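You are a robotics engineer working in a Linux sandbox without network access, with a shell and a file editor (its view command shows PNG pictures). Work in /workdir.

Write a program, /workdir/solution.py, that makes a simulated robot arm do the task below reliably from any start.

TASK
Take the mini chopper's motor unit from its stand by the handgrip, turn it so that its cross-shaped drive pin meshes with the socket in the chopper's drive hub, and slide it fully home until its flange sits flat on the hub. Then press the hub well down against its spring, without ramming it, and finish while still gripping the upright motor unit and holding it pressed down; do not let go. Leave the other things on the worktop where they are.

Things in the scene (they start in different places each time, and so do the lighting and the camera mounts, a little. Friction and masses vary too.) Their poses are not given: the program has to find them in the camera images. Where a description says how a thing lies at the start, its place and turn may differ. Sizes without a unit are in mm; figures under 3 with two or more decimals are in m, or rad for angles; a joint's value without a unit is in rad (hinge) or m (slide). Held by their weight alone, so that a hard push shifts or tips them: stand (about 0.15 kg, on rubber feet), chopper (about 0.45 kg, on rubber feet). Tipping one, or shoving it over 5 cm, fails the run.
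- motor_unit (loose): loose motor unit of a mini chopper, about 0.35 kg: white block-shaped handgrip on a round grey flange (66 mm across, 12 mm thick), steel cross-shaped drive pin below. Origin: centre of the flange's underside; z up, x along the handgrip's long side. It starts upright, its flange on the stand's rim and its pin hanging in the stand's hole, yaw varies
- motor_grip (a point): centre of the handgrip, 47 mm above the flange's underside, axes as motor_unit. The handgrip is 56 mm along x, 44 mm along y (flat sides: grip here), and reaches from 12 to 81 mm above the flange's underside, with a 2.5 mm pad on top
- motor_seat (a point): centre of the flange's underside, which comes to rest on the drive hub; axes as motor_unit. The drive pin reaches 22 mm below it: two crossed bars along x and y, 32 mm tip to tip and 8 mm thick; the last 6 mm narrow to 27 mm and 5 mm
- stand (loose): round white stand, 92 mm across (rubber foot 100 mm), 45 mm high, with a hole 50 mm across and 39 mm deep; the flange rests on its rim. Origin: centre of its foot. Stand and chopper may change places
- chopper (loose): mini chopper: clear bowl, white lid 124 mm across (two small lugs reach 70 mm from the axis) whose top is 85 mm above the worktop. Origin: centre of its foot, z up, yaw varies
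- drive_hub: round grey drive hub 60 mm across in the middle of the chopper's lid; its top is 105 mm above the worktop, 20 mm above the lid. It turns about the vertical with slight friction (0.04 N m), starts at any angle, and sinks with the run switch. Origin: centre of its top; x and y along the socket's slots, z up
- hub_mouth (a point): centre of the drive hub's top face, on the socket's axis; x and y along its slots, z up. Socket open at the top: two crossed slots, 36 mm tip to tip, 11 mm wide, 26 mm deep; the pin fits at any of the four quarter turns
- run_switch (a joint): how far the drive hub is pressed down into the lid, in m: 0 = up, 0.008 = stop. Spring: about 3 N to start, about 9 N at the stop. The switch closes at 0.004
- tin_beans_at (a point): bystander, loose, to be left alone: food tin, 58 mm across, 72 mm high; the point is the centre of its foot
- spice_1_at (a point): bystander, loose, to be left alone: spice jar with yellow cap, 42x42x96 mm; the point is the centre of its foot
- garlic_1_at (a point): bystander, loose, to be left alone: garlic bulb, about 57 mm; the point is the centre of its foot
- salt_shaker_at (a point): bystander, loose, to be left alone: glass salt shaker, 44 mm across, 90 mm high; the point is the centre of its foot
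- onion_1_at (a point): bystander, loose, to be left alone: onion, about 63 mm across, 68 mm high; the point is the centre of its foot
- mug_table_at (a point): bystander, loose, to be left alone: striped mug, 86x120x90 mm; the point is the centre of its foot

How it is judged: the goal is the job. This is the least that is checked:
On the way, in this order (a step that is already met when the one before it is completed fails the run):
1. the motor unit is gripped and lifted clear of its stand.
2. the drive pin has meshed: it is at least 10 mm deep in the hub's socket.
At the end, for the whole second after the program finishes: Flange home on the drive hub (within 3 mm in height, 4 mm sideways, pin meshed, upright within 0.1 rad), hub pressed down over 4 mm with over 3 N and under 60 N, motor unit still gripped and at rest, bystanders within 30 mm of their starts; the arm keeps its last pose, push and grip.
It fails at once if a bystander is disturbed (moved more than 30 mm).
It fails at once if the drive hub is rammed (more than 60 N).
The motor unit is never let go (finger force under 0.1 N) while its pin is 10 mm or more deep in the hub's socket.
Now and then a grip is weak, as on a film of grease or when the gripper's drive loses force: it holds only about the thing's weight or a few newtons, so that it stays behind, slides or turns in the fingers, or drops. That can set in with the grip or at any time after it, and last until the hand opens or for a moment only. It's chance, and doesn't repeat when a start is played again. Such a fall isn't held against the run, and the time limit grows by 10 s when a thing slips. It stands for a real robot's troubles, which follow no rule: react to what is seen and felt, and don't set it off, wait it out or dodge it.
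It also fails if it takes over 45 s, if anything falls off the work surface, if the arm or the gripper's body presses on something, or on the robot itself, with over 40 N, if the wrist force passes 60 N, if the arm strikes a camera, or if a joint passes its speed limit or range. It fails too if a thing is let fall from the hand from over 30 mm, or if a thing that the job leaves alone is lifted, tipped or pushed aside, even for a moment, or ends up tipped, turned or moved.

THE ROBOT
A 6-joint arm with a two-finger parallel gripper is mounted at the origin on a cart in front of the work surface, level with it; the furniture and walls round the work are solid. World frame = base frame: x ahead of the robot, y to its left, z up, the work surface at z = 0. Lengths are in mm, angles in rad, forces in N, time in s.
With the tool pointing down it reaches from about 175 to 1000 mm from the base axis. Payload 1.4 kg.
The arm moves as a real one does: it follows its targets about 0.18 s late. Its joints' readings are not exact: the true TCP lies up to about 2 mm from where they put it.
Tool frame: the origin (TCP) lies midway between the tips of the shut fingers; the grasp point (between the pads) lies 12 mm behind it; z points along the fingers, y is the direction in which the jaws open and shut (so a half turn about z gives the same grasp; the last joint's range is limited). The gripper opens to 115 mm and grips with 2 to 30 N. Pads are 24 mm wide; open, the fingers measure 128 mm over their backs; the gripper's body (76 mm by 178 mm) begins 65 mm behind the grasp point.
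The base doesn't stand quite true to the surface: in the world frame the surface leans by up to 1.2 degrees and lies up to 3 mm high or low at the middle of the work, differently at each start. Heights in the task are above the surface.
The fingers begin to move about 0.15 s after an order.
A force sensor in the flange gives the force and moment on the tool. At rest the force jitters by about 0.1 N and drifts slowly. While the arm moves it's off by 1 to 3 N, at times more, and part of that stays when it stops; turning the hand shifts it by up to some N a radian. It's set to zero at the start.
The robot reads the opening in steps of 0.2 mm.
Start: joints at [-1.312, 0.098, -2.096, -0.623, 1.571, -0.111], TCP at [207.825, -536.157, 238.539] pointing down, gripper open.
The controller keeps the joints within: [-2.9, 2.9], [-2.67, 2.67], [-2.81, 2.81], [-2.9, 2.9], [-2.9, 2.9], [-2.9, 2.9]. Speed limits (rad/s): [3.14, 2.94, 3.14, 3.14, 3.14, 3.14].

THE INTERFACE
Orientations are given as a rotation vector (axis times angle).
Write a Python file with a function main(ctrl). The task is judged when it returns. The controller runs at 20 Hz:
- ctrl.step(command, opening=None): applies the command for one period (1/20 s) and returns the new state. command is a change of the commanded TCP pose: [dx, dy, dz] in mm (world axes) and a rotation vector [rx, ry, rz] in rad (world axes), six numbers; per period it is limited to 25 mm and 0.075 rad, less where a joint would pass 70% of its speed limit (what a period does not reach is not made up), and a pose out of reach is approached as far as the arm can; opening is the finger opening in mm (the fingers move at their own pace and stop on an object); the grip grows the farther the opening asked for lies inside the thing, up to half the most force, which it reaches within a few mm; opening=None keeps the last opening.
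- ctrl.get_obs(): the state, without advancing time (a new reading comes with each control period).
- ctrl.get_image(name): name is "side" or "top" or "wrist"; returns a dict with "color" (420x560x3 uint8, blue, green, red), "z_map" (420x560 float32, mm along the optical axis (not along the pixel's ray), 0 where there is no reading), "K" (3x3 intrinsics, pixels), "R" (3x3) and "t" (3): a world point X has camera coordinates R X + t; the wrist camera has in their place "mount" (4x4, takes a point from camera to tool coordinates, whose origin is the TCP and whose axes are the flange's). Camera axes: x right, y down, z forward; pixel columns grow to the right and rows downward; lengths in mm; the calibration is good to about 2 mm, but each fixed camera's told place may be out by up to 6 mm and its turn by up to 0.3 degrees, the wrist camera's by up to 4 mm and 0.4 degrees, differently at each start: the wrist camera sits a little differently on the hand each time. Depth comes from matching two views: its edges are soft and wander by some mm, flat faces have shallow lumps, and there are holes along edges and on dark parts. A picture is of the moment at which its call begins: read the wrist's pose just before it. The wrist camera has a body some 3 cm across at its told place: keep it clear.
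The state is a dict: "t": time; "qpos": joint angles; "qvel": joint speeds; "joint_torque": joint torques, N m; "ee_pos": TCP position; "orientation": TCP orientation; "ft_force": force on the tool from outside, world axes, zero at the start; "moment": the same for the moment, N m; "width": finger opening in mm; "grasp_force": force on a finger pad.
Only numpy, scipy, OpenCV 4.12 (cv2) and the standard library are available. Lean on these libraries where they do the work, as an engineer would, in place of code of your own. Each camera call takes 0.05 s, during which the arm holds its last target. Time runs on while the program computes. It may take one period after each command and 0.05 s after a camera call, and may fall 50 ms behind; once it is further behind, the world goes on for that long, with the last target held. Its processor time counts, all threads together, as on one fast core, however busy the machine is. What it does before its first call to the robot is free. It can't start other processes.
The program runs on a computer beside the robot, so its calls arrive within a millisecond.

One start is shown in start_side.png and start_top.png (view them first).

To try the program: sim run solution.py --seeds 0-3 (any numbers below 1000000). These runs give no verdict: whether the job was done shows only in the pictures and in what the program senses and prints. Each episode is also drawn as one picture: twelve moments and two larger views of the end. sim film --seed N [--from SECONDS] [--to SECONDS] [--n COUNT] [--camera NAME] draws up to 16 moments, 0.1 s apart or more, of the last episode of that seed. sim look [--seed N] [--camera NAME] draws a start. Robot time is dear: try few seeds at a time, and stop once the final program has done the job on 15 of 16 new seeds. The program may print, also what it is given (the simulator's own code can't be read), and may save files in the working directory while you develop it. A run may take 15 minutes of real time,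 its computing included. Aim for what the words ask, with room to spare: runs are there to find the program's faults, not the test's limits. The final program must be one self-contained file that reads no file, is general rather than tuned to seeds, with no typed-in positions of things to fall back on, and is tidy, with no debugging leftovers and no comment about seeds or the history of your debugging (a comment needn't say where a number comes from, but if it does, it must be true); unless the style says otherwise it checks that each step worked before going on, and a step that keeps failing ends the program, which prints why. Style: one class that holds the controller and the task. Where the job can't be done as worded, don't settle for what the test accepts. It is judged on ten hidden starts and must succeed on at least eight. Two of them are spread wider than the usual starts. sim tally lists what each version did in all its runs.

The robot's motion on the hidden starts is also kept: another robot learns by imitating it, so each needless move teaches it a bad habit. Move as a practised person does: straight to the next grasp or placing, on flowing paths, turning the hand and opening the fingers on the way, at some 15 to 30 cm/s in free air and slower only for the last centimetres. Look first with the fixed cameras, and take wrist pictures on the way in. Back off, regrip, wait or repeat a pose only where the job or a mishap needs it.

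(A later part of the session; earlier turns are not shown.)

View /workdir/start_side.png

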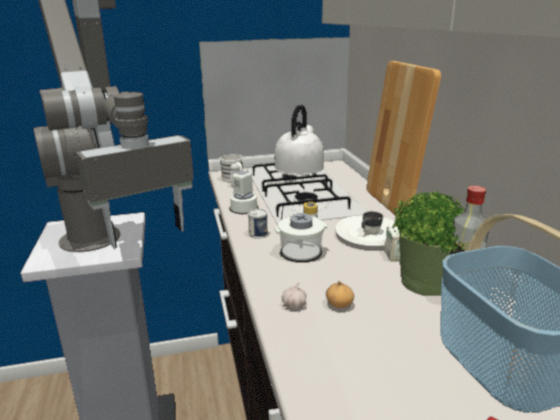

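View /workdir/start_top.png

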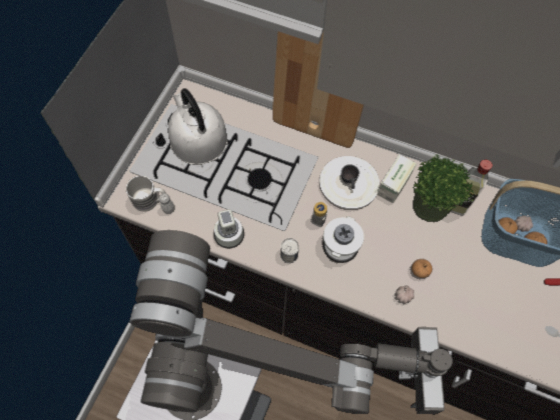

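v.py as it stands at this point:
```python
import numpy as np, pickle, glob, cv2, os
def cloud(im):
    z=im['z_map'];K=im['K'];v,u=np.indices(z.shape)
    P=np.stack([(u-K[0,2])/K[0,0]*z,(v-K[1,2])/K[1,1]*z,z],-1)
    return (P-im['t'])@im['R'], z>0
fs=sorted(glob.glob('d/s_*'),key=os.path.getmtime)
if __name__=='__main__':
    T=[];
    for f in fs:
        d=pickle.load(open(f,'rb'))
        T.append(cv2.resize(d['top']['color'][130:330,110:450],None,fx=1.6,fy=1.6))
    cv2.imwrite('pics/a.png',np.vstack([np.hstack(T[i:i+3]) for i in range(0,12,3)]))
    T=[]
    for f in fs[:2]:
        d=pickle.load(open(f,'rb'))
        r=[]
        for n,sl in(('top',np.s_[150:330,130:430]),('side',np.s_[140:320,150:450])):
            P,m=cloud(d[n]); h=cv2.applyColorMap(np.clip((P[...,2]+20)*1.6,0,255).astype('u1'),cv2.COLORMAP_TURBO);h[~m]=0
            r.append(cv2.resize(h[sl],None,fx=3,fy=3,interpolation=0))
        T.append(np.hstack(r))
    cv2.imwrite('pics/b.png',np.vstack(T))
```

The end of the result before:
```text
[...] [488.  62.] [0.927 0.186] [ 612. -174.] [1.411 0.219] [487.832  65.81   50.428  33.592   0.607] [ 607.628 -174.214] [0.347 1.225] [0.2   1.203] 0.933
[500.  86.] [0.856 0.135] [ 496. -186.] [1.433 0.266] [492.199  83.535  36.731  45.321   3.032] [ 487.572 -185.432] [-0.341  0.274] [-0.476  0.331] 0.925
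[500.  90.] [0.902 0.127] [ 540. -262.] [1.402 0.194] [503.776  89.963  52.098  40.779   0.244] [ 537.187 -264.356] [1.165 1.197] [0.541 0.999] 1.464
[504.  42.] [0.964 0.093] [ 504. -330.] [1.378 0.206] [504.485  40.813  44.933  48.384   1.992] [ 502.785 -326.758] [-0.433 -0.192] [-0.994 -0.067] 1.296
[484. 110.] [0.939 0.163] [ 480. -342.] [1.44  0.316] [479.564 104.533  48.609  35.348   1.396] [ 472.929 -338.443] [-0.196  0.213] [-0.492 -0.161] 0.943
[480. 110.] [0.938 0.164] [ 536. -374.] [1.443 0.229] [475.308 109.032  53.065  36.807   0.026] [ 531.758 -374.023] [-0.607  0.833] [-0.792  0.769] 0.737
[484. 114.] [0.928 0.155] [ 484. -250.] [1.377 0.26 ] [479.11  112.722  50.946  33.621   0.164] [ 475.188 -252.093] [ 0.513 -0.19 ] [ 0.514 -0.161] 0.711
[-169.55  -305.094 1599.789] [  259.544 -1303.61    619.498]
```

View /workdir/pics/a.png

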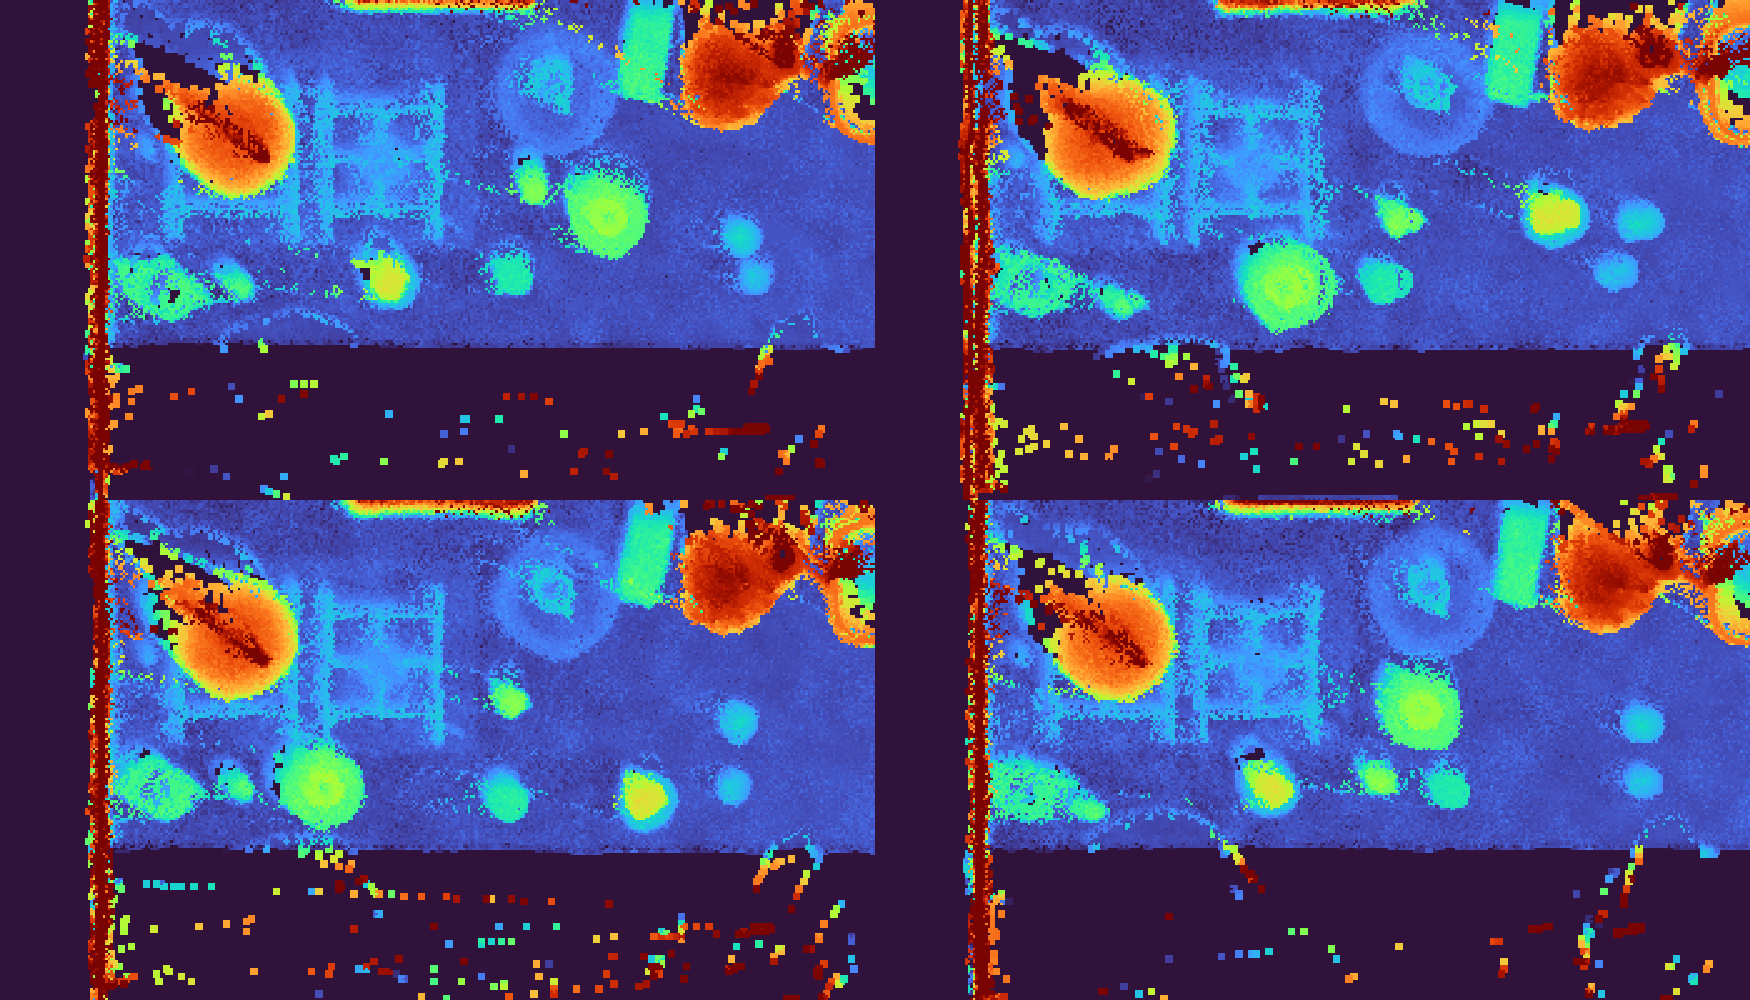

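```bash
cd /workdir; (cat coarse.py | sed '/^if __name__/,$d'; cat <<'E'
import pickle,time
from scipy.spatial.transform import Rotation as Ro
def down(y): return Ro.from_euler('z',y)*Ro.from_euler('x',np.pi)
def main(ctrl):
    o=ctrl.get_obs(); S=dict(p=o['ee_pos'].copy(),R=Ro.from_rotvec(o['orientation']))
    top=ctrl.get_image('top');side=ctrl.get_image('side')
    t=time.process_time();out,r,c,cs,H=find([top,side]);print('cpu',time.process_time()-t,ctrl.get_obs()['t'])
    log=[];pics=[]
    def pic(tag):
        o=ctrl.get_obs();im=ctrl.get_image('wrist');pics.append((tag,o,im));return o,im
    def go(p,y,T,op=None,tag=None,hold=8):
        p0=S['p'].copy();R0=S['R'];dr=(down(y)*R0.inv()).as_rotvec();n=int(T*20)
        for i in range(1,n+hold+1):
            s=min(i/n,1);s=s**3*(10-15*s+6*s*s);q=p0+s*(np.array(p)-p0);R=Ro.from_rotvec(dr*s)*R0
            o=ctrl.step(np.r_[q-S['p'],(R*S['R'].inv()).as_rotvec()],op);S['p']=q;S['R']=R;log.append((o,q,R.as_rotvec(),op))
            if tag and i>n*.5 and i%5==0 and i<=n:pic(tag)
    yaw=(r[4]+.5+np.pi/2)%np.pi-np.pi/2-.5;u=np.array(r[:2])
    go([*u,200],yaw,3,80,'in');o,im=pic('hover')
    z=im['z_map'];K=im['K'];v,uu=np.nonzero(z>0);z=z[v,uu]
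    P=np.stack([(uu-K[0,2])/K[0,0]*z,(v-K[1,2])/K[1,1]*z,z],-1)@im['mount'][:3,:3].T+im['mount'][:3,3]
    P=Ro.from_rotvec(o['orientation']).apply(P)+o['ee_pos']
    Q=P[(np.hypot(*(P[:,:2]-u).T)<55)&(P[:,2]>115)&(P[:,2]<145)];zt=np.median(Q[:,2]);Q=Q[Q[:,2]>zt-5]
    (cx,cy),(w,h),a=cv2.minAreaRect(Q[:,:2].astype('f4'));y2=np.radians(a+(0 if w>h else 90));yaw+=(y2-yaw+np.pi/2)%np.pi-np.pi/2
    print(u,r,cx,cy,w,h,yaw,zt)
    go([cx,cy,zt-48],yaw,1.2,80,'down');pic('open')
    go([cx,cy,zt-48],yaw,.6,20);pic('shut')
    go([cx,cy,210],yaw,1,20,'lift');pic('up')
    d=np.array([np.cos(yaw),np.sin(yaw)])
    go([*(c-70*d),200],yaw,2,20,'carry');pic('near')
    go([*c,185],yaw,1,20,'over');pic('above')
    pickle.dump(dict(log=log,pics=pics,top=top,side=side),open('d/e_%d.pkl'%(abs(top['t'][0])*1000),'wb'))
E
) > ex.py; sim run ex.py --seeds 0-1; ls d pics
```

```text
seed 0: ran (13.91 s, 0.21 s of it while the program computed)
  peaks (forces smoothed over 0.04 s; joint_speed as a share of its limit): {'wrist_N': 4.89, 'joint_speed': 0.31}
  printed:
    cpu 0.5874859680000001 0.3083
    [497.95327759  74.65458679] (497.9532775878906, 74.65458679199219, 37.30982971191406, 50.2072868347168, np.float64(2.696013445812292)) 494.9918518066406 76.33612823486328 41.673736572265625 53.468849182128906 -0.3802464067576228 130.3627675788419
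seed 1: ran (13.77 s, 0.07 s of it while the program computed)
  peaks (forces smoothed over 0.04 s; joint_speed as a share of its limit): {'wrist_N': 5.31, 'joint_speed': 0.24}
  printed:
    cpu 0.499973122 0.175
    [ 597.69787598 -378.67626953] (597.6978759765625, -378.67626953125, 40.55902862548828, 46.57197952270508, np.float64(1.6278915377994827)) 607.8869018554688 -387.6322326660156 41.65467834472656 53.720497131347656 -1.5132899861358404 124.7192972986437
seed 0 drawn, picture: /workdir/pics/film_15_0.png
seed 1 drawn, picture: /workdir/pics/film_15_1.png
2 run
d:
e_225117.pkl
e_234011.pkl
s_220021.pkl
s_225117.pkl
s_225295.pkl
s_226526.pkl
s_227946.pkl
s_231098.pkl
s_231482.pkl
s_234011.pkl
s_240355.pkl
s_240620.pkl
s_240827.pkl
s_263163.pkl

pics:
a.png
b.png
film_15_0.png
film_15_1.png
look_1.png
```

```bash
cd /workdir; cat > v2.py <<'E'
import pickle,sys,cv2,numpy as np
d=pickle.load(open(sys.argv[1],'rb'))
T=[]
for tag,o,im in d['pics']:
    c=im['color'].copy();cv2.putText(c,'%s %.2f'%(tag,o['t']),(5,20),0,.6,(0,0,255),2);T.append(c)
while len(T)%4:T.append(T[0]*0)
cv2.imwrite('pics/a.png',cv2.resize(np.vstack([np.hstack(T[i:i+4]) for i in range(0,len(T),4)]),None,fx=.7,fy=.7,interpolation=cv2.INTER_AREA))
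T=[]
for tag,o,im in d['pics']:
    if tag in('hover','up','near'):
        z=im['z_map'];h=cv2.applyColorMap(np.clip((z-80),0,255).astype('u1'),cv2.COLORMAP_TURBO);h[z==0]=0
        T.append(np.vstack([im['color'],h]))
cv2.imwrite('pics/b.png',np.hstack(T))
E
python3 v2.py d/e_234011.pkl
```

View /workdir/pics/a.png

View /workdir/pics/b.png

View /workdir/pics/film_15_0.png

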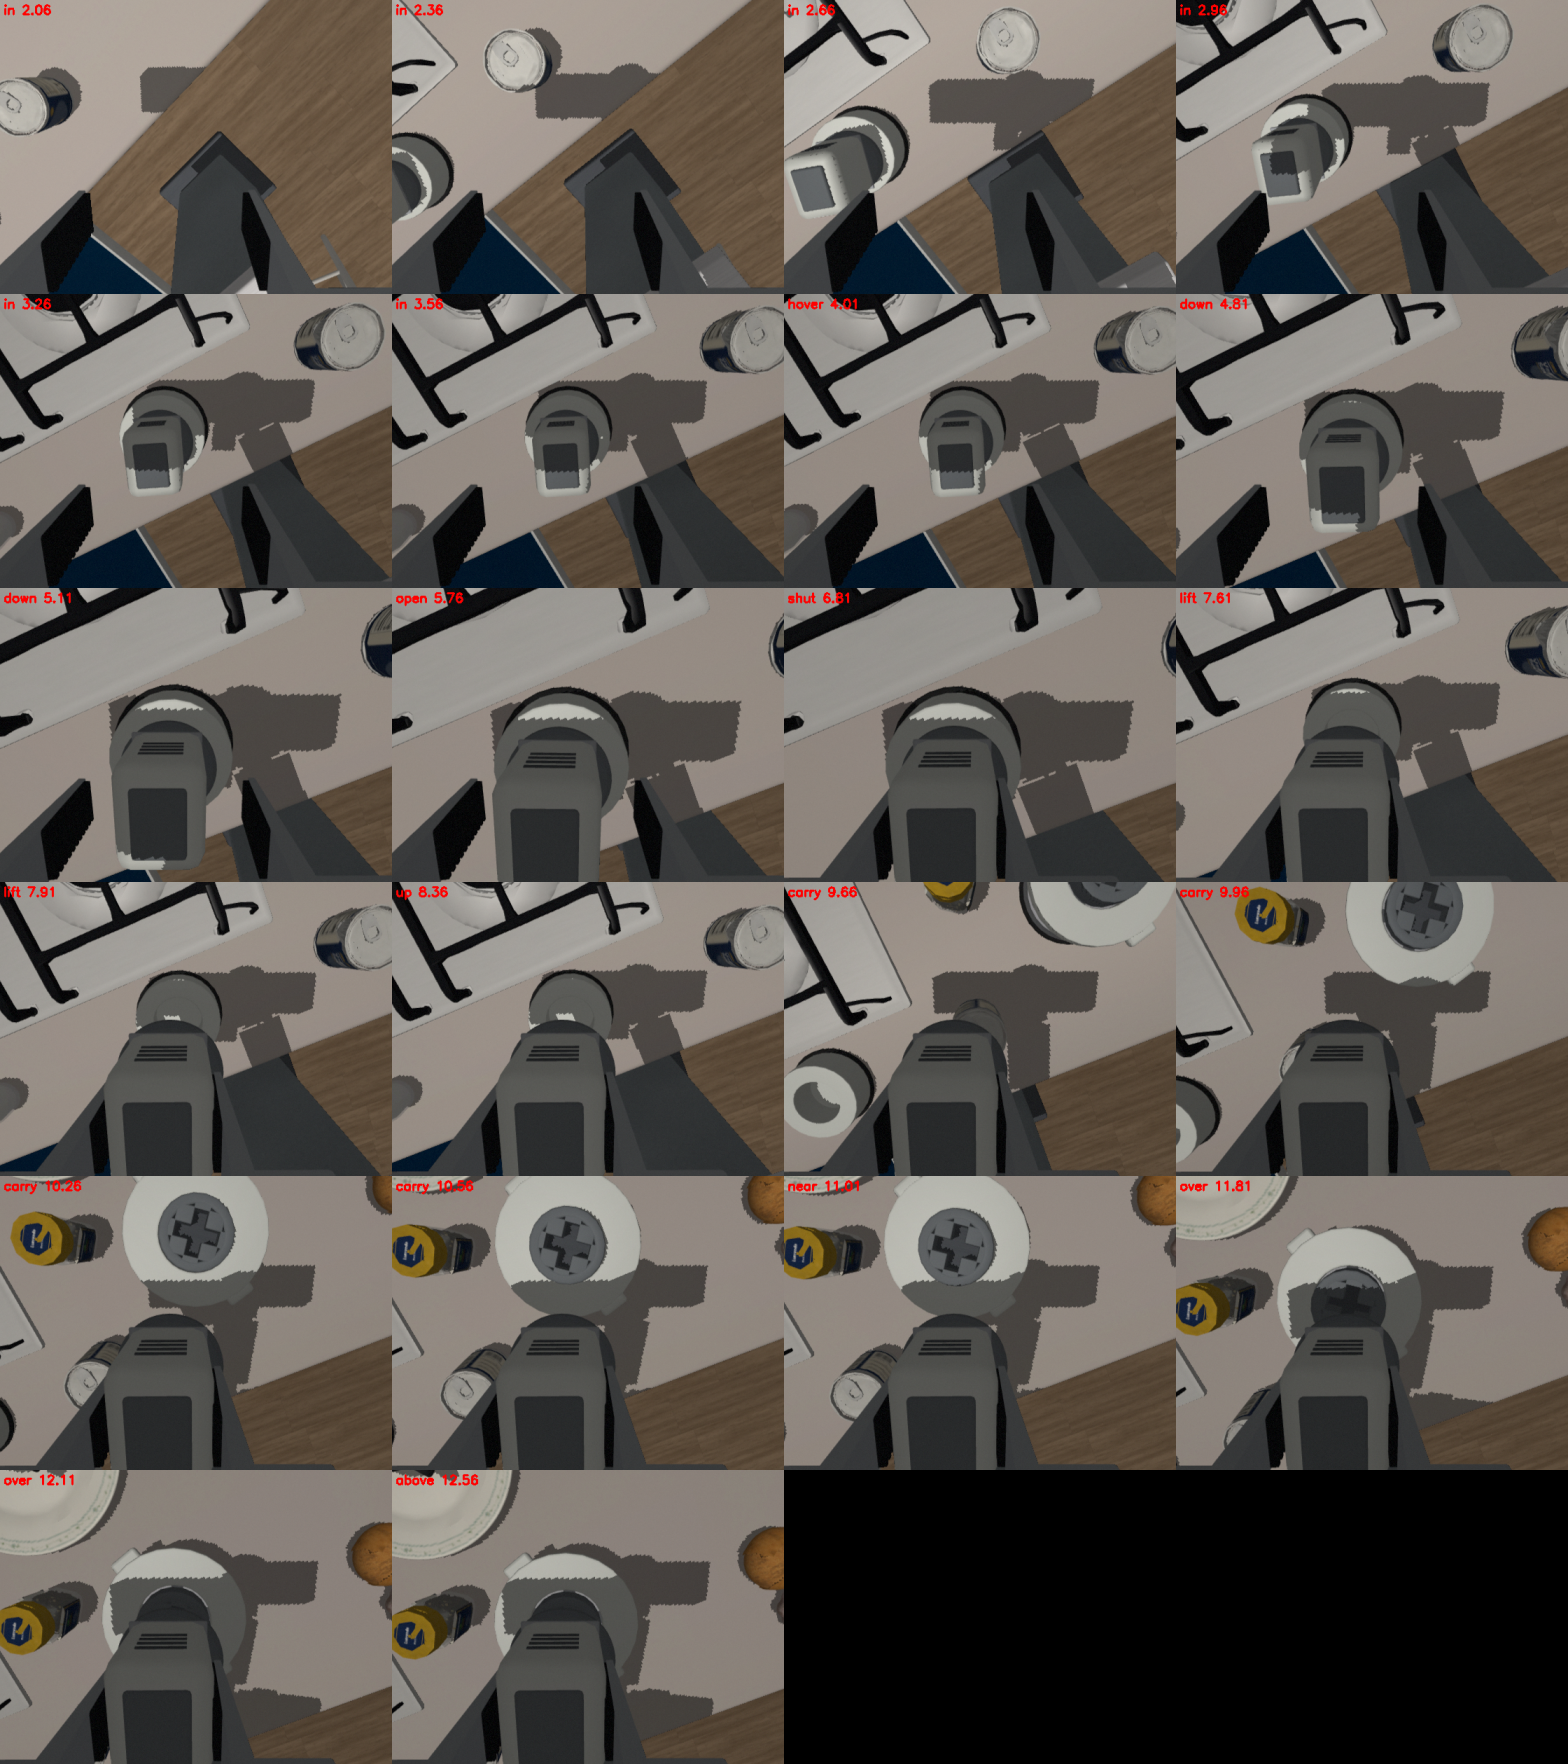

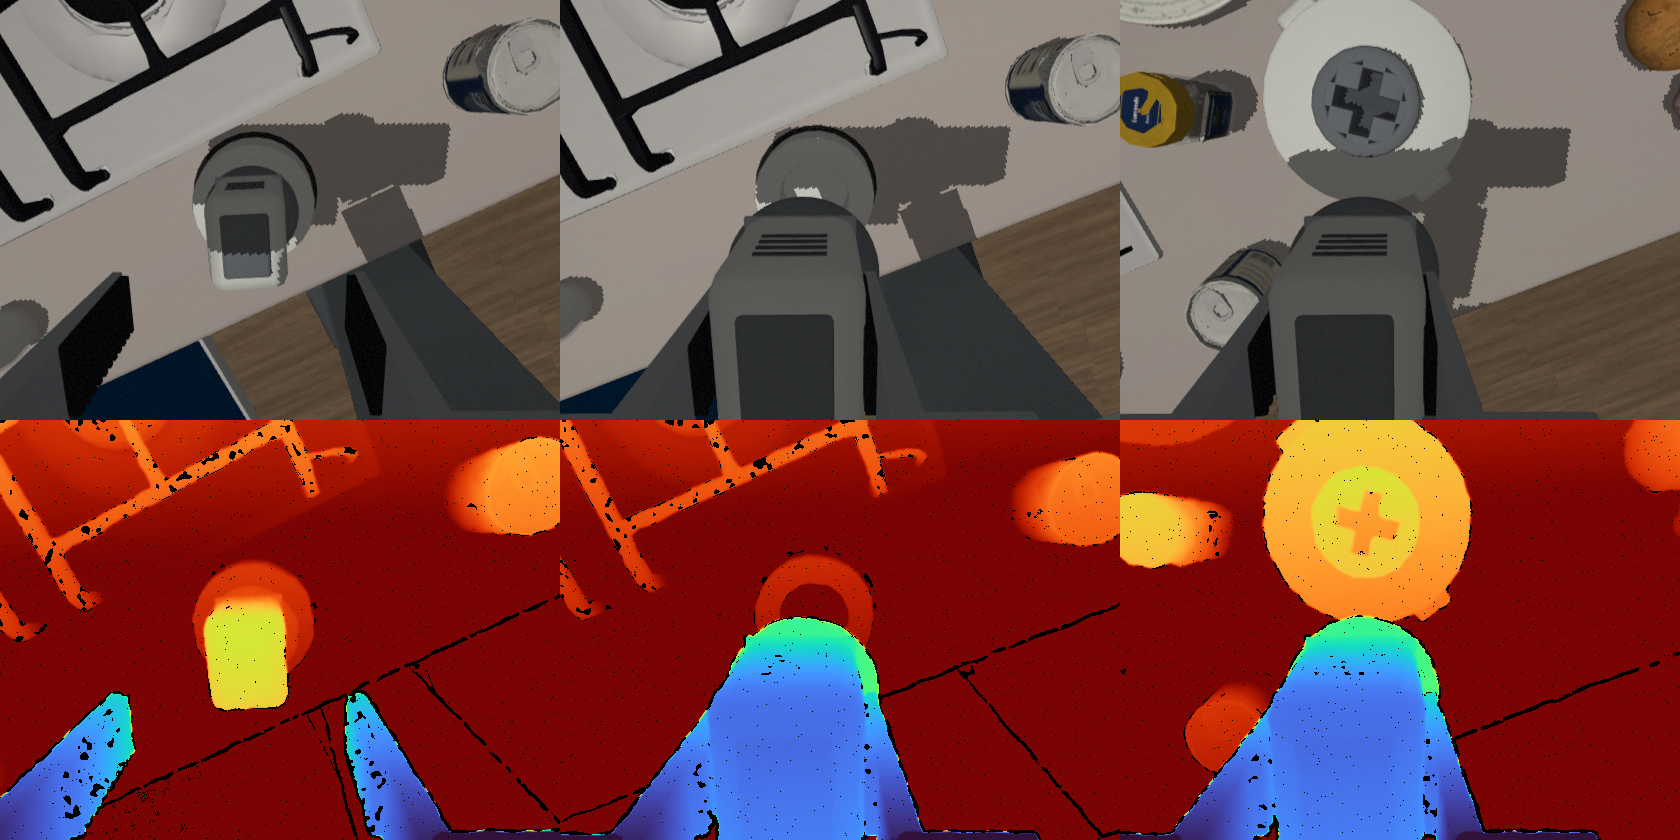

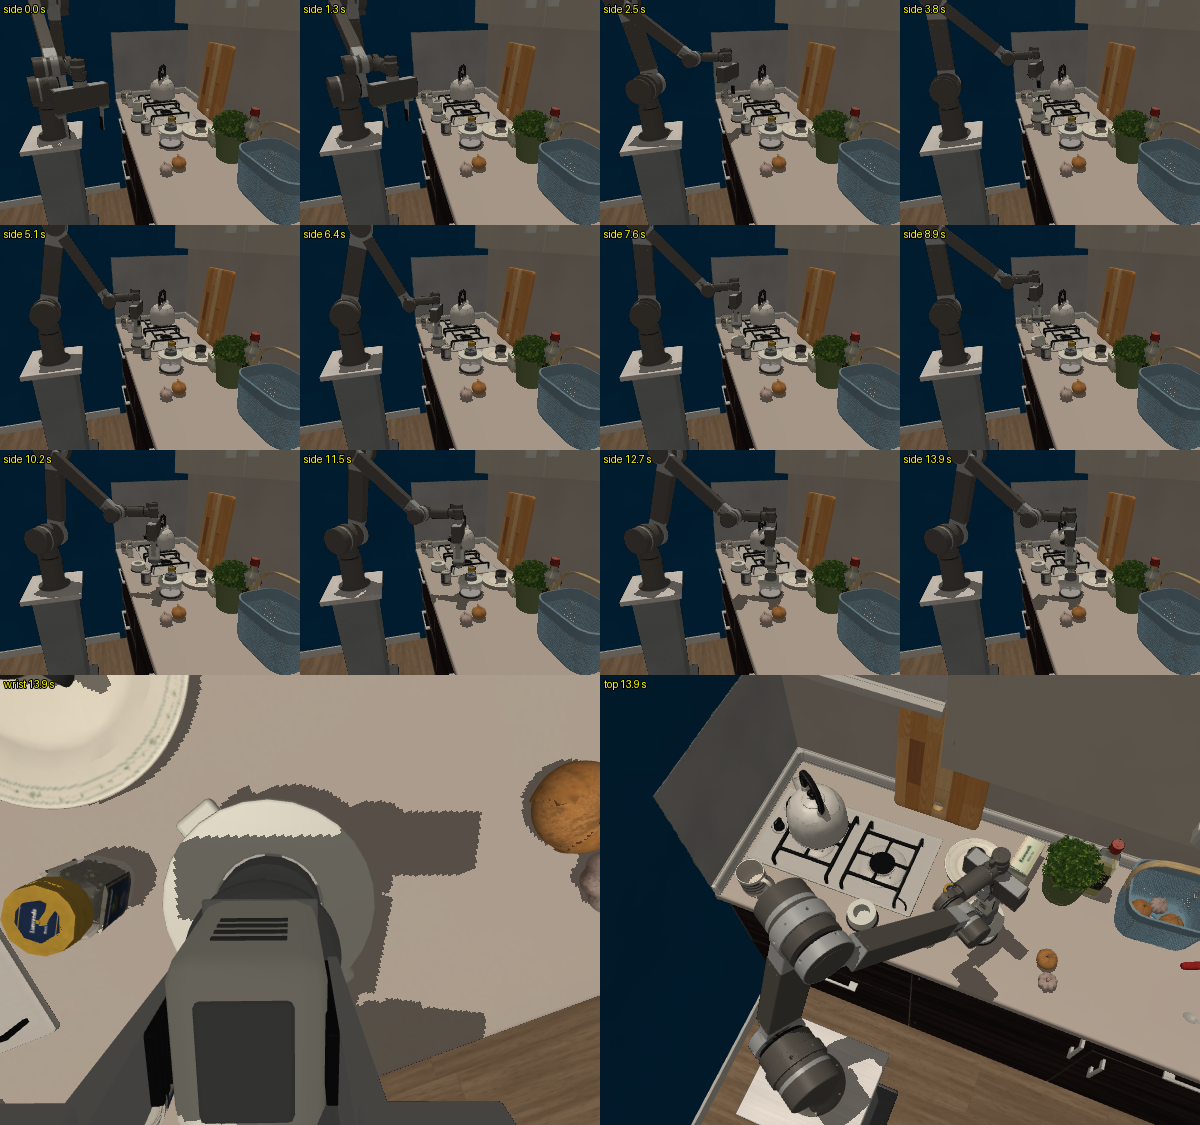

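```bash
cd /workdir; cat > v3.py <<'E'
import pickle,sys,cv2,numpy as np
from scipy.spatial.transform import Rotation as Ro
np.set_printoptions(precision=2,suppress=True,linewidth=200)
d=pickle.load(open(sys.argv[1],'rb'))
for o,q,R,op in d['log'][::3]:
    print('%.2f'%o['t'],q,o['ee_pos']-q,(Ro.from_rotvec(o['orientation'])*Ro.from_rotvec(R).inv()).as_rotvec()*57.3,o['ft_force'],op,round(o['width'],1),round(o['grasp_force'],1))
print(o['qpos'])
def tool(im):
    z=im['z_map'];K=im['K'];v,u=np.nonzero(z>0);z=z[v,u]
    return np.stack([(u-K[0,2])/K[0,0]*z,(v-K[1,2])/K[1,1]*z,z],-1)@im['mount'][:3,:3].T+im['mount'][:3,3]
def plot(a,b,c,lo=(-60,-60),s=5):
    I=np.zeros((600,600,3),'u1');x=((a-lo[0])*s).astype(int);y=((b-lo[1])*s).astype(int);m=(x>=0)&(y>=0)&(x<600)&(y<600)
    I[y[m],x[m]]=cv2.applyColorMap(np.clip(c[m],0,255).astype('u1')[:,None],cv2.COLORMAP_TURBO)[:,0]
    for k in range(0,600,50):I[k,::6]=255;I[::6,k]=255
    return I
p={t:(o,im) for t,o,im in d['pics']}
P=tool(p['up'][1]);P=P[P[:,2]<60];m=abs(P[:,1])<14
r1=[plot(P[:,0],P[:,1],(P[:,2]+60)*2.4),plot(P[m,0],P[m,2],P[m,1]*8+128),plot(P[:,1],P[:,2],P[:,0]*4+100)]
P=tool(p['near'][1]);P=P[(P[:,2]>80)&(P[:,2]<140)];m=abs(P[:,1])<10
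r2=[plot(P[:,0],P[:,1],(P[:,2]-85)*6,(10,-60)),plot(P[m,0],P[m,2],P[m,1]*8+128,(10,50))]
P=tool(p['hover'][1]);P=P[(P[:,2]>50)&(P[:,2]<170)]
r2+=[plot(P[:,0],P[:,1],(P[:,2]-62)*12)]
cv2.imwrite('pics/a.png',np.vstack([np.hstack(r1),np.hstack(r2)]))
E
python3 v3.py d/e_234011.pkl
```

View /workdir/pics/a.png

```text
0.36 [ 207.63 -535.35  237.31] [-0.01 -0.02 -0.01] [ 0. -0. -0.] [ 0.05 -0.61  0.03] 80 115.2 0.0
0.51 [ 208.39 -533.74  237.21] [-0.77 -1.62  0.09] [ 0.    0.   -0.12] [-0.02  0.06 -0.24] 80 111.7 0.0
0.66 [ 211.46 -527.3   236.81] [-3.18 -6.94  0.57] [-0.01 -0.   -0.48] [-0.45 -0.08  0.09] 80 90.2 0.0
0.81 [ 217.92 -513.72  235.98] [ -6.54 -14.43   1.43] [-0.07 -0.02 -0.98] [-0.98 -0.86 -0.12] 80 80.4 0.0
0.96 [ 228.38 -491.74  234.64] [-10.62 -23.42   2.35] [-0.1  -0.03 -1.62] [-1.45 -0.96 -0.06] 80 80.0 0.0
1.11 [ 243.   -461.03  232.76] [-15.02 -33.06   3.14] [-0.12 -0.03 -2.3 ] [-0.55 -0.   -0.35] 80 80.0 0.0
1.26 [ 261.57 -422.02  230.38] [-19.32 -42.52   3.87] [-0.12 -0.04 -2.98] [-1.62 -0.26 -0.13] 80 80.0 0.0
1.41 [ 283.57 -375.79  227.55] [-23.22 -51.11   4.51] [-0.12 -0.04 -3.61] [-1.55  0.88 -0.77] 80 80.0 0.0
1.56 [ 308.25 -323.93  224.38] [-26.32 -58.03   5.05] [-0.13 -0.05 -4.13] [-3.05  0.37  0.2 ] 80 80.0 0.0
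1.71 [ 334.69 -268.37  220.98] [-28.32 -63.06   5.66] [-0.19 -0.12 -4.48] [-1.4   0.38 -0.32] 80 80.0 0.0
1.86 [ 361.85 -211.31  217.49] [-29.22 -65.7    6.1 ] [-0.24 -0.2  -4.65] [-1.69 -1.78 -0.52] 80 80.0 0.0
2.01 [ 388.65 -155.    214.05] [-29.38 -65.49   5.95] [-0.18 -0.19 -4.62] [-2.49 -1.01  0.17] 80 80.0 0.0
2.21 [ 414.03 -101.68  210.78] [-22.94 -50.71   5.58] [-0.18 -0.29 -3.42] [-6.14 -0.7   0.33] 80 80.0 0.0
2.36 [437.02 -53.38 207.83] [-25.97 -55.01   5.4 ] [-0.13 -0.26 -3.83] [-5.39  0.01 -0.57] 80 80.0 0.0
2.56 [456.8  -11.81 205.29] [-20.88 -43.34   4.34] [-0.09 -0.19 -2.93] [-5.3  -0.91  0.63] 80 80.0 0.0
2.76 [472.77  21.75 203.24] [-14.34 -29.46   3.75] [-0.07 -0.21 -1.91] [-4.04  1.18 -1.33] 80 80.0 0.0
2.91 [484.62  46.64 201.71] [-14.49 -28.44   3.33] [-0.06 -0.16 -1.89] [-5.21 -1.88 -0.36] 80 80.0 0.0
3.11 [492.37  62.93 200.72] [ -8.42 -16.3    2.67] [-0.06 -0.16 -1.02] [-5.01  0.03 -0.17] 80 80.0 0.0
3.26 [496.48  71.55 200.19] [ -5.83 -11.97   2.19] [-0.07 -0.15 -0.77] [-5.6  -0.82  0.05] 80 80.0 0.0
3.46 [497.85  74.44 200.01] [-1.8  -4.82  1.47] [-0.08 -0.12 -0.28] [-6.31 -0.89  0.3 ] 80 80.0 0.0
3.66 [497.95  74.65 200.  ] [-0.28 -1.69  1.34] [-0.08 -0.13 -0.07] [-6.22 -1.63 -0.54] 80 80.0 0.0
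3.81 [497.95  74.65 200.  ] [ 0.03 -1.16  1.37] [-0.08 -0.14 -0.04] [-6.44 -1.54 -0.78] 80 80.0 0.0
3.96 [497.95  74.65 200.  ] [ 0.12 -0.98  1.32] [-0.08 -0.14 -0.02] [-6.11 -1.57 -0.11] 80 80.0 0.0
4.16 [497.94  74.66 199.4 ] [ 0.2  -0.87  1.86] [-0.08 -0.13 -0.03] [-6.34 -1.87 -0.1 ] 80 80.0 0.0
4.31 [497.76  74.76 192.41] [ 1.02 -0.88  8.53] [-0.08 -0.24 -0.24] [-6.08 -1.35 -0.59] 80 80.0 0.0
4.46 [497.33  75.01 175.31] [ 1.94 -0.98 19.71] [-0.07 -0.38 -0.54] [-5.51 -0.84  0.32] 80 80.0 0.0
4.61 [496.7   75.36 150.33] [ 1.59 -1.12 28.08] [-0.07 -0.28 -0.83] [-6.12 -0.72  0.58] 80 80.0 0.0
4.76 [496.02  75.75 123.14] [ 1.58 -1.2  31.57] [-0.08 -0.2  -0.96] [-6.48 -1.89  0.48] 80 80.0 0.0
4.96 [495.44  76.08 100.27] [-0.2  -1.17 20.52] [-0.09  0.19 -0.72] [-6.38 -1.32  0.15] 80 80.0 0.0
5.11 [495.1   76.28  86.54] [ 0.41 -1.07 17.11] [-0.08  0.   -0.57] [-7.39 -1.6  -0.34] 80 80.0 0.0
5.31 [494.99  76.33  82.44] [-0.66 -0.96  4.8 ] [-0.09  0.15 -0.2 ] [-6.17 -1.73 -0.85] 80 80.0 0.0
5.46 [494.99  76.34  82.36] [ 0.29 -0.84  2.54] [-0.08 -0.11 -0.06] [-6.87 -1.92  0.24] 80 80.0 0.0
5.61 [494.99  76.34  82.36] [ 0.64 -0.79  2.33] [-0.08 -0.22 -0.01] [-6.44 -1.28  0.39] 80 80.0 0.0
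5.76 [494.99  76.34  82.36] [ 0.54 -0.79  1.99] [-0.08 -0.21 -0.  ] [-6.36 -1.59  0.1 ] 80 80.0 0.0
5.96 [494.99  76.34  82.36] [ 0.32 -0.8   1.47] [-0.08 -0.16  0.  ] [-6.6  -1.18 -0.19] 20 80.0 0.0
6.11 [494.99  76.34  82.36] [ 0.25 -0.79  1.32] [-0.08 -0.14  0.  ] [-6.5  -1.49  0.36] 20 62.8 0.0
6.26 [494.99  76.34  82.36] [ 0.18 -0.7   1.24] [-0.06 -0.13  0.01] [-6.82 -1.48 -0.1 ] 20 43.9 15.0
6.41 [494.99  76.34  82.36] [ 0.18 -0.7   1.24] [-0.06 -0.13  0.01] [-6.58 -1.36  0.27] 20 43.9 15.0
6.56 [494.99  76.34  82.36] [ 0.19 -0.7   1.25] [-0.06 -0.13  0.01] [-6.6  -1.72  0.09] 20 43.9 15.0
6.71 [494.99  76.34  82.36] [ 0.18 -0.7   1.25] [-0.06 -0.13  0.01] [-7.06 -1.45  0.07] 20 43.9 15.0
6.91 [494.99  76.34  82.51] [ 0.19 -0.7   1.1 ] [-0.06 -0.14  0.01] [-6.91 -1.34  0.16] 20 43.9 15.0
7.06 [494.99  76.34  89.76] [ 0.05 -0.7  -6.12] [-0.06 -0.1   0.01] [-5.44 -1.3  -1.41] 20 43.9 15.0
7.21 [494.99  76.34 112.38] [ -2.42  -0.76 -24.24] [-0.08  0.43  0.01] [-6.82 -1.19 -5.03] 20 43.9 15.0
7.36 [494.99  76.34 146.18] [ -2.57  -0.77 -37.57] [-0.08  0.43  0.01] [-6.15 -1.38 -4.55] 20 43.9 14.9
7.51 [494.99  76.34 179.98] [ -1.37  -0.72 -39.17] [-0.07  0.21  0.01] [-7.04 -0.77 -5.04] 20 43.9 15.0
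7.71 [494.99  76.34 202.61] [  0.31  -0.69 -18.07] [-0.06 -0.29  0.01] [-6.92 -0.45 -3.48] 20 43.9 15.0
7.86 [494.99  76.34 209.85] [-0.14 -0.7  -8.47] [-0.06 -0.27  0.01] [-6.1  -1.35 -3.4 ] 20 43.9 14.9
8.06 [494.99  76.34 210.  ] [-0.12 -0.7  -0.5 ] [-0.06 -0.14  0.01] [-6.21 -1.13 -4.43] 20 43.9 15.0
8.21 [494.99  76.34 210.  ] [-0.48 -0.71 -0.52] [-0.07  0.03  0.01] [-6.57 -1.16 -4.07] 20 43.9 15.0
8.36 [494.99  76.34 210.  ] [-0.24 -0.7   0.07] [-0.07 -0.01  0.01] [-6.62 -1.94 -4.22] 20 43.9 15.0
8.56 [495.14  75.13 209.96] [-0.07  0.5   0.97] [-0.07 -0.1   0.01] [-6.28 -1.16 -4.13] 20 43.9 14.9
8.71 [496.06  67.76 209.73] [-0.77  6.58  1.34] [-0.07 -0.11  0.07] [-6.54 -1.41 -3.91] 20 43.9 15.0
8.86 [498.15  50.91 209.21] [-1.83 16.24  1.88] [-0.07 -0.11  0.09] [-7.   -0.64 -5.01] 20 43.9 15.0
9.01 [501.51  23.8  208.37] [-2.94 27.26  2.96] [-0.07 -0.2   0.07] [-6.51 -0.52 -3.2 ] 20 43.9 15.0
9.16 [506.   -12.33 207.25] [-4.69 37.64  2.98] [-0.08 -0.17  0.04] [-6.1  -0.43 -3.83] 20 43.9 15.0
9.31 [511.26 -54.74 205.93] [-5.58 45.67  3.21] [-0.09 -0.16  0.02] [-6.82 -1.7  -4.69] 20 43.9 15.0
9.46 [516.86 -99.82 204.53] [-5.94 49.81  3.46] [-0.11 -0.17 -0.02] [-6.64 -1.49 -3.28] 20 43.9 15.0
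9.61 [ 522.28 -143.56  203.17] [-5.88 49.4   3.45] [-0.12 -0.15 -0.06] [-4.47 -1.67 -2.12] 20 43.9 15.0
9.81 [ 527.07 -182.14  201.98] [-4.16 34.9   2.79] [-0.12 -0.13 -0.2 ] [-6.7  -1.68 -4.17] 20 43.9 15.0
9.96 [ 530.84 -212.48  201.04] [-4.44 33.93  2.82] [-0.13 -0.16 -0.1 ] [-7.61 -0.93 -4.99] 20 43.9 15.0
10.16 [ 533.36 -232.78  200.41] [-2.48 20.38  2.19] [-0.11 -0.16 -0.11] [-6.9  -0.11 -4.98] 20 43.9 15.0
10.36 [ 534.63 -243.07  200.09] [-0.89  8.82  1.66] [-0.1  -0.14 -0.04] [-6.39 -2.38 -4.11] 20 43.9 14.9
10.51 [ 534.97 -245.78  200.  ] [-0.34  3.86  1.31] [-0.07 -0.12 -0.  ] [-6.48 -1.35 -3.82] 20 43.9 15.0
10.71 [ 534.98 -245.83  200.  ] [0.12 0.22 1.35] [-0.07 -0.14  0.02] [-6.47 -1.27 -4.01] 20 43.9 14.9
10.86 [ 534.98 -245.83  200.  ] [ 0.18 -0.27  1.37] [-0.07 -0.14  0.03] [-6.49 -1.03 -3.79] 20 43.9 15.0
11.01 [ 534.98 -245.83  200.  ] [ 0.21 -0.5   1.32] [-0.07 -0.14  0.02] [-6.52 -0.91 -4.09] 20 43.9 15.0
11.21 [ 536.71 -246.52  199.6 ] [-1.46 -0.01  1.63] [-0.07 -0.13  0.01] [-6.75 -0.78 -4.32] 20 43.9 15.0
11.36 [ 545.58 -250.06  197.55] [-8.47  2.41  3.38] [-0.08 -0.14  0.  ] [-7.43 -0.99 -4.03] 20 43.9 15.0
11.51 [ 561.42 -256.4   193.9 ] [-16.18   4.91   5.45] [-0.09 -0.17 -0.06] [-7.05 -1.09 -4.91] 20 43.9 15.0
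11.66 [ 579.34 -263.56  189.76] [-19.13   6.35   5.93] [-0.08 -0.15 -0.04] [-6.73 -1.89 -3.13] 20 43.9 15.0
11.81 [ 593.25 -269.12  186.55] [-15.98   5.4    4.55] [-0.05 -0.1  -0.01] [-7.16 -1.67 -3.75] 20 43.9 15.0
12.01 [ 599.42 -271.58  185.13] [-6.84  1.98  1.96] [-0.03 -0.07  0.  ] [-6.68 -1.98 -4.84] 20 43.9 15.0
12.21 [ 599.98 -271.81  185.  ] [-1.13 -0.22  1.63] [-0.07 -0.14  0.  ] [-6.95 -1.5  -3.72] 20 43.9 15.0
12.36 [ 599.98 -271.81  185.  ] [-0.3  -0.54  1.57] [-0.07 -0.15 -0.  ] [-6.83 -1.07 -4.36] 20 43.9 15.0
12.51 [ 599.98 -271.81  185.  ] [-0.06 -0.65  1.56] [-0.08 -0.15 -0.  ] [-6.8  -0.65 -4.14] 20 43.9 15.0
[-0.52  0.35 -1.93 -0.71  1.57 -0.14]
```

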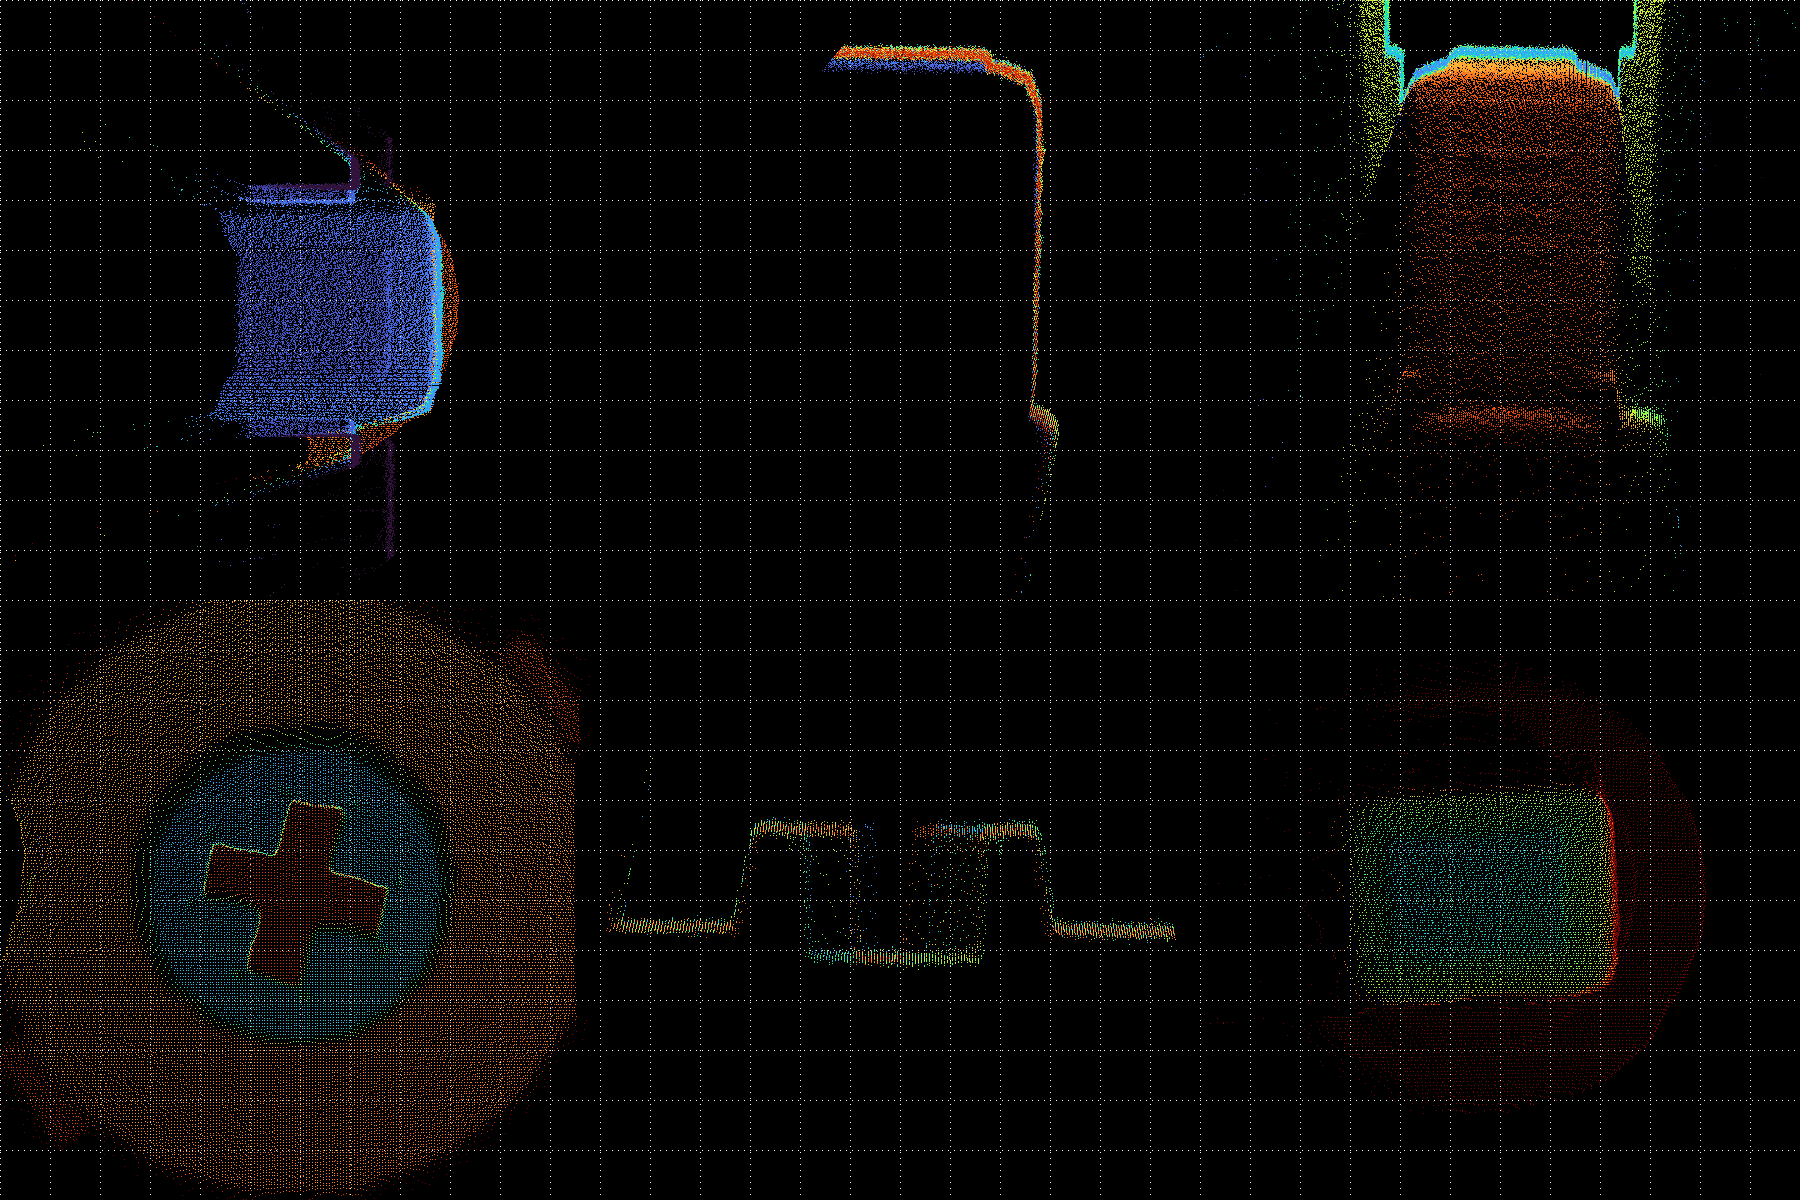

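```bash
cd /workdir; cat > fit.py <<'E'
import os;os.environ['OPENBLAS_NUM_THREADS']='1'
import pickle,sys,cv2,numpy as np,time
from scipy.spatial.transform import Rotation as Ro
from scipy.optimize import least_squares
np.set_printoptions(precision=2,suppress=True,linewidth=200)
def tool(im,s=1):
    z=im['z_map'][::s,::s];K=im['K'];v,u=np.nonzero(z>0);z=z[v,u];u=u*s;v=v*s
    return np.stack([(u-K[0,2])/K[0,0]*z,(v-K[1,2])/K[1,1]*z,z],-1)@im['mount'][:3,:3].T+im['mount'][:3,3]
def box(*q):
    q=np.array(q);return np.sqrt((np.maximum(q,0)**2).sum(0))+np.minimum(q.max(0),0)
def sdf(P,r=8,px=17.5,py=12.5,hx=28,hy=22):
    x,y,z=abs(P[:,0]),abs(P[:,1]),P[:,2]
    g=box(x-hx+r,y-hy+r,abs(z-40.5)-40.5+r)-r
    return np.minimum(np.minimum(g,box(x-px,y-py,abs(z-80)-3.5)),box(np.hypot(x,y)-33,abs(z-6)-6))
for f in('d/e_234011.pkl','d/e_225117.pkl'):
    d=pickle.load(open(f,'rb'))
    for tag,o,im in d['pics']:
        P=tool(im,2);w=o['width']/2
        if tag in('in','hover','up','near'):
            Q=P[(P[:,2]>-45)&(P[:,2]<-10)&(abs(P[:,0])<20)&(abs(abs(P[:,1])-w)<15)]
            I=Q[abs(Q[:,0])<6]
            if w>30:
                yl,yr=np.median(I[I[:,1]<0,1]),np.median(I[I[:,1]>0,1]);yc=(yl+yr)/2
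                a=abs(Q[:,1]-yc)-w;F=Q[(a>2)&(a<5)&(Q[:,0]>5)]
                print(tag,'fingers',np.array([yc,(yr-yl)/2-w,np.median(F[F[:,1]<0,0]),np.median(F[F[:,1]>0,0])]),len(I),len(F))
        if tag in('open','up','near','hover','down','in'):
            W=Ro.from_rotvec(o['orientation']).apply(P)+o['ee_pos']
            op=[x for x in d['pics'] if x[0]=='open'][0][1]
            if tag in('up','near'):op=o
            R0=Ro.from_rotvec(op['orientation'])*Ro.from_euler('x',np.pi);p0=op['ee_pos']-[0,0,35]
            L=R0.inv().apply(W-p0);m=(abs(sdf(L))<6)&(L[:,2]>5)&~((abs(P[:,0])<16)&(abs(P[:,1])>w-4)&(P[:,2]<4));L=L[m]
            if len(L)<300:continue
            L=L[::max(1,len(L)//2500)]
            free=tag in('open','up')
            r=least_squares(lambda x:sdf(Ro.from_rotvec(x[3:6]/57.3).inv().apply(L-x[:3]-[0,0,47])+[0,0,47],*(x[6:] if free else ())),np.r_[np.zeros(6),[8,17.5,12.5] if free else []],loss='cauchy',f_scale=.5)
            print('   ',tag,len(L),r.x,np.median(abs(r.fun)).round(2))
    for n in('top','side'):
        from v import cloud
        P,m=cloud(d[n]);P=P[m];P=P[(P[:,2]>300)&(P[:,0]>450)&(P[:,0]<900)&(abs(P[:,1]+100)<380)]
        print(n,[(z,np.percentile(P[(P[:,2]>z)&(P[:,2]<z+100),0],2).round()) for z in range(300,1000,100) if ((P[:,2]>z)&(P[:,2]<z+100)).sum()>20])
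E
python3 fit.py
```

```text
in fingers [ 1.96 -0.12 10.96 10.81] 558 293
in fingers [ 2.04 -0.12 10.8  11.01] 598 295
    in 663 [-3.52  2.86  1.64  1.63  1.61 -0.87] 0.53
in fingers [ 1.98 -0.16 10.9  10.94] 587 298
    in 3011 [-3.15  2.23  0.72  1.4   0.85 -1.54] 0.41
in fingers [ 1.96 -0.14 10.88 10.98] 604 307
    in 2660 [-2.5   1.81  0.19  1.12  1.16 -1.34] 0.42
in fingers [ 2.02 -0.14 10.96 10.9 ] 578 305
    in 2467 [-2.    1.59 -0.17  0.99  0.87 -0.75] 0.42
in fingers [ 1.98 -0.1  10.8  10.91] 567 304
    in 2382 [-1.75  1.51 -0.22  1.2   0.81 -0.9 ] 0.44
hover fingers [ 1.98 -0.14 10.86 10.97] 609 283
    hover 2397 [-1.72  1.53 -0.23  1.28  0.76 -1.41] 0.45
    down 3961 [-1.68  1.02 -0.09  0.89  0.88 -1.59] 0.4
    down 3256 [-1.38  0.66 -0.01  1.15  1.07 -1.14] 0.38
    open 2591 [-1.12  0.24  0.23  1.27  1.27 -1.04  9.21 17.46 12.47] 0.32
    up 3580 [-0.53 -1.83  0.94  1.19  1.16 -0.03  9.24 17.46 12.41] 0.33
    near 3568 [-0.63 -1.86  0.74  0.9   1.14  0.14] 0.36
top [(500, np.float64(681.0)), (600, np.float64(680.0)), (700, np.float64(680.0)), (800, np.float64(680.0)), (900, np.float64(681.0))]
side [(500, np.float64(679.0)), (600, np.float64(678.0))]
in fingers [-2.11  0.02 11.06 11.25] 610 282
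    in 814 [-4.05  0.26  1.27 -0.29  0.33 -0.33] 0.44
in fingers [-2.11 -0.03 11.1  11.27] 580 302
    in 2929 [-2.84  0.07  0.87 -0.65  0.32  0.38] 0.43
in fingers [-2.12 -0.04 11.1  11.27] 607 298
    in 2645 [-2.24  0.04  0.62 -0.92  0.58 -0.69] 0.45
in fingers [-2.11 -0.01 11.17 11.2 ] 563 281
    in 2581 [-1.76  0.05  0.45 -0.78  0.33 -0.55] 0.37
in fingers [-2.13  0.04 11.13 11.14] 551 270
    in 2467 [-1.21 -0.08  0.31 -0.99  0.66  0.18] 0.43
in fingers [-2.11 -0.03 11.17 11.25] 583 290
    in 2421 [-1.02 -0.05  0.34 -0.61  0.28  0.29] 0.45
hover fingers [-2.12  0.01 11.15 11.25] 555 279
    hover 2419 [-1.03 -0.15  0.34 -0.97  0.51 -0.23] 0.42
    down 4067 [-0.72 -0.18  0.62 -0.7   0.39 -0.13] 0.39
    down 3346 [-0.48 -0.31  0.82 -0.72  0.49 -0.1 ] 0.38
    open 2690 [-0.16 -0.47  1.02 -0.47  0.52  0.03  9.   17.44 12.67] 0.32
    up 3706 [-0.16  2.16  1.9   0.02  0.62  0.24  9.07 17.54 12.43] 0.32
    near 3727 [-0.24  2.44  1.87 -0.25  0.52  0.07] 0.35
top [(300, np.float64(826.0)), (400, np.float64(747.0)), (500, np.float64(684.0)), (600, np.float64(684.0)), (700, np.float64(686.0)), (800, np.float64(688.0)), (900, np.float64(689.0))]
side [(500, np.float64(691.0)), (600, np.float64(690.0))]
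```

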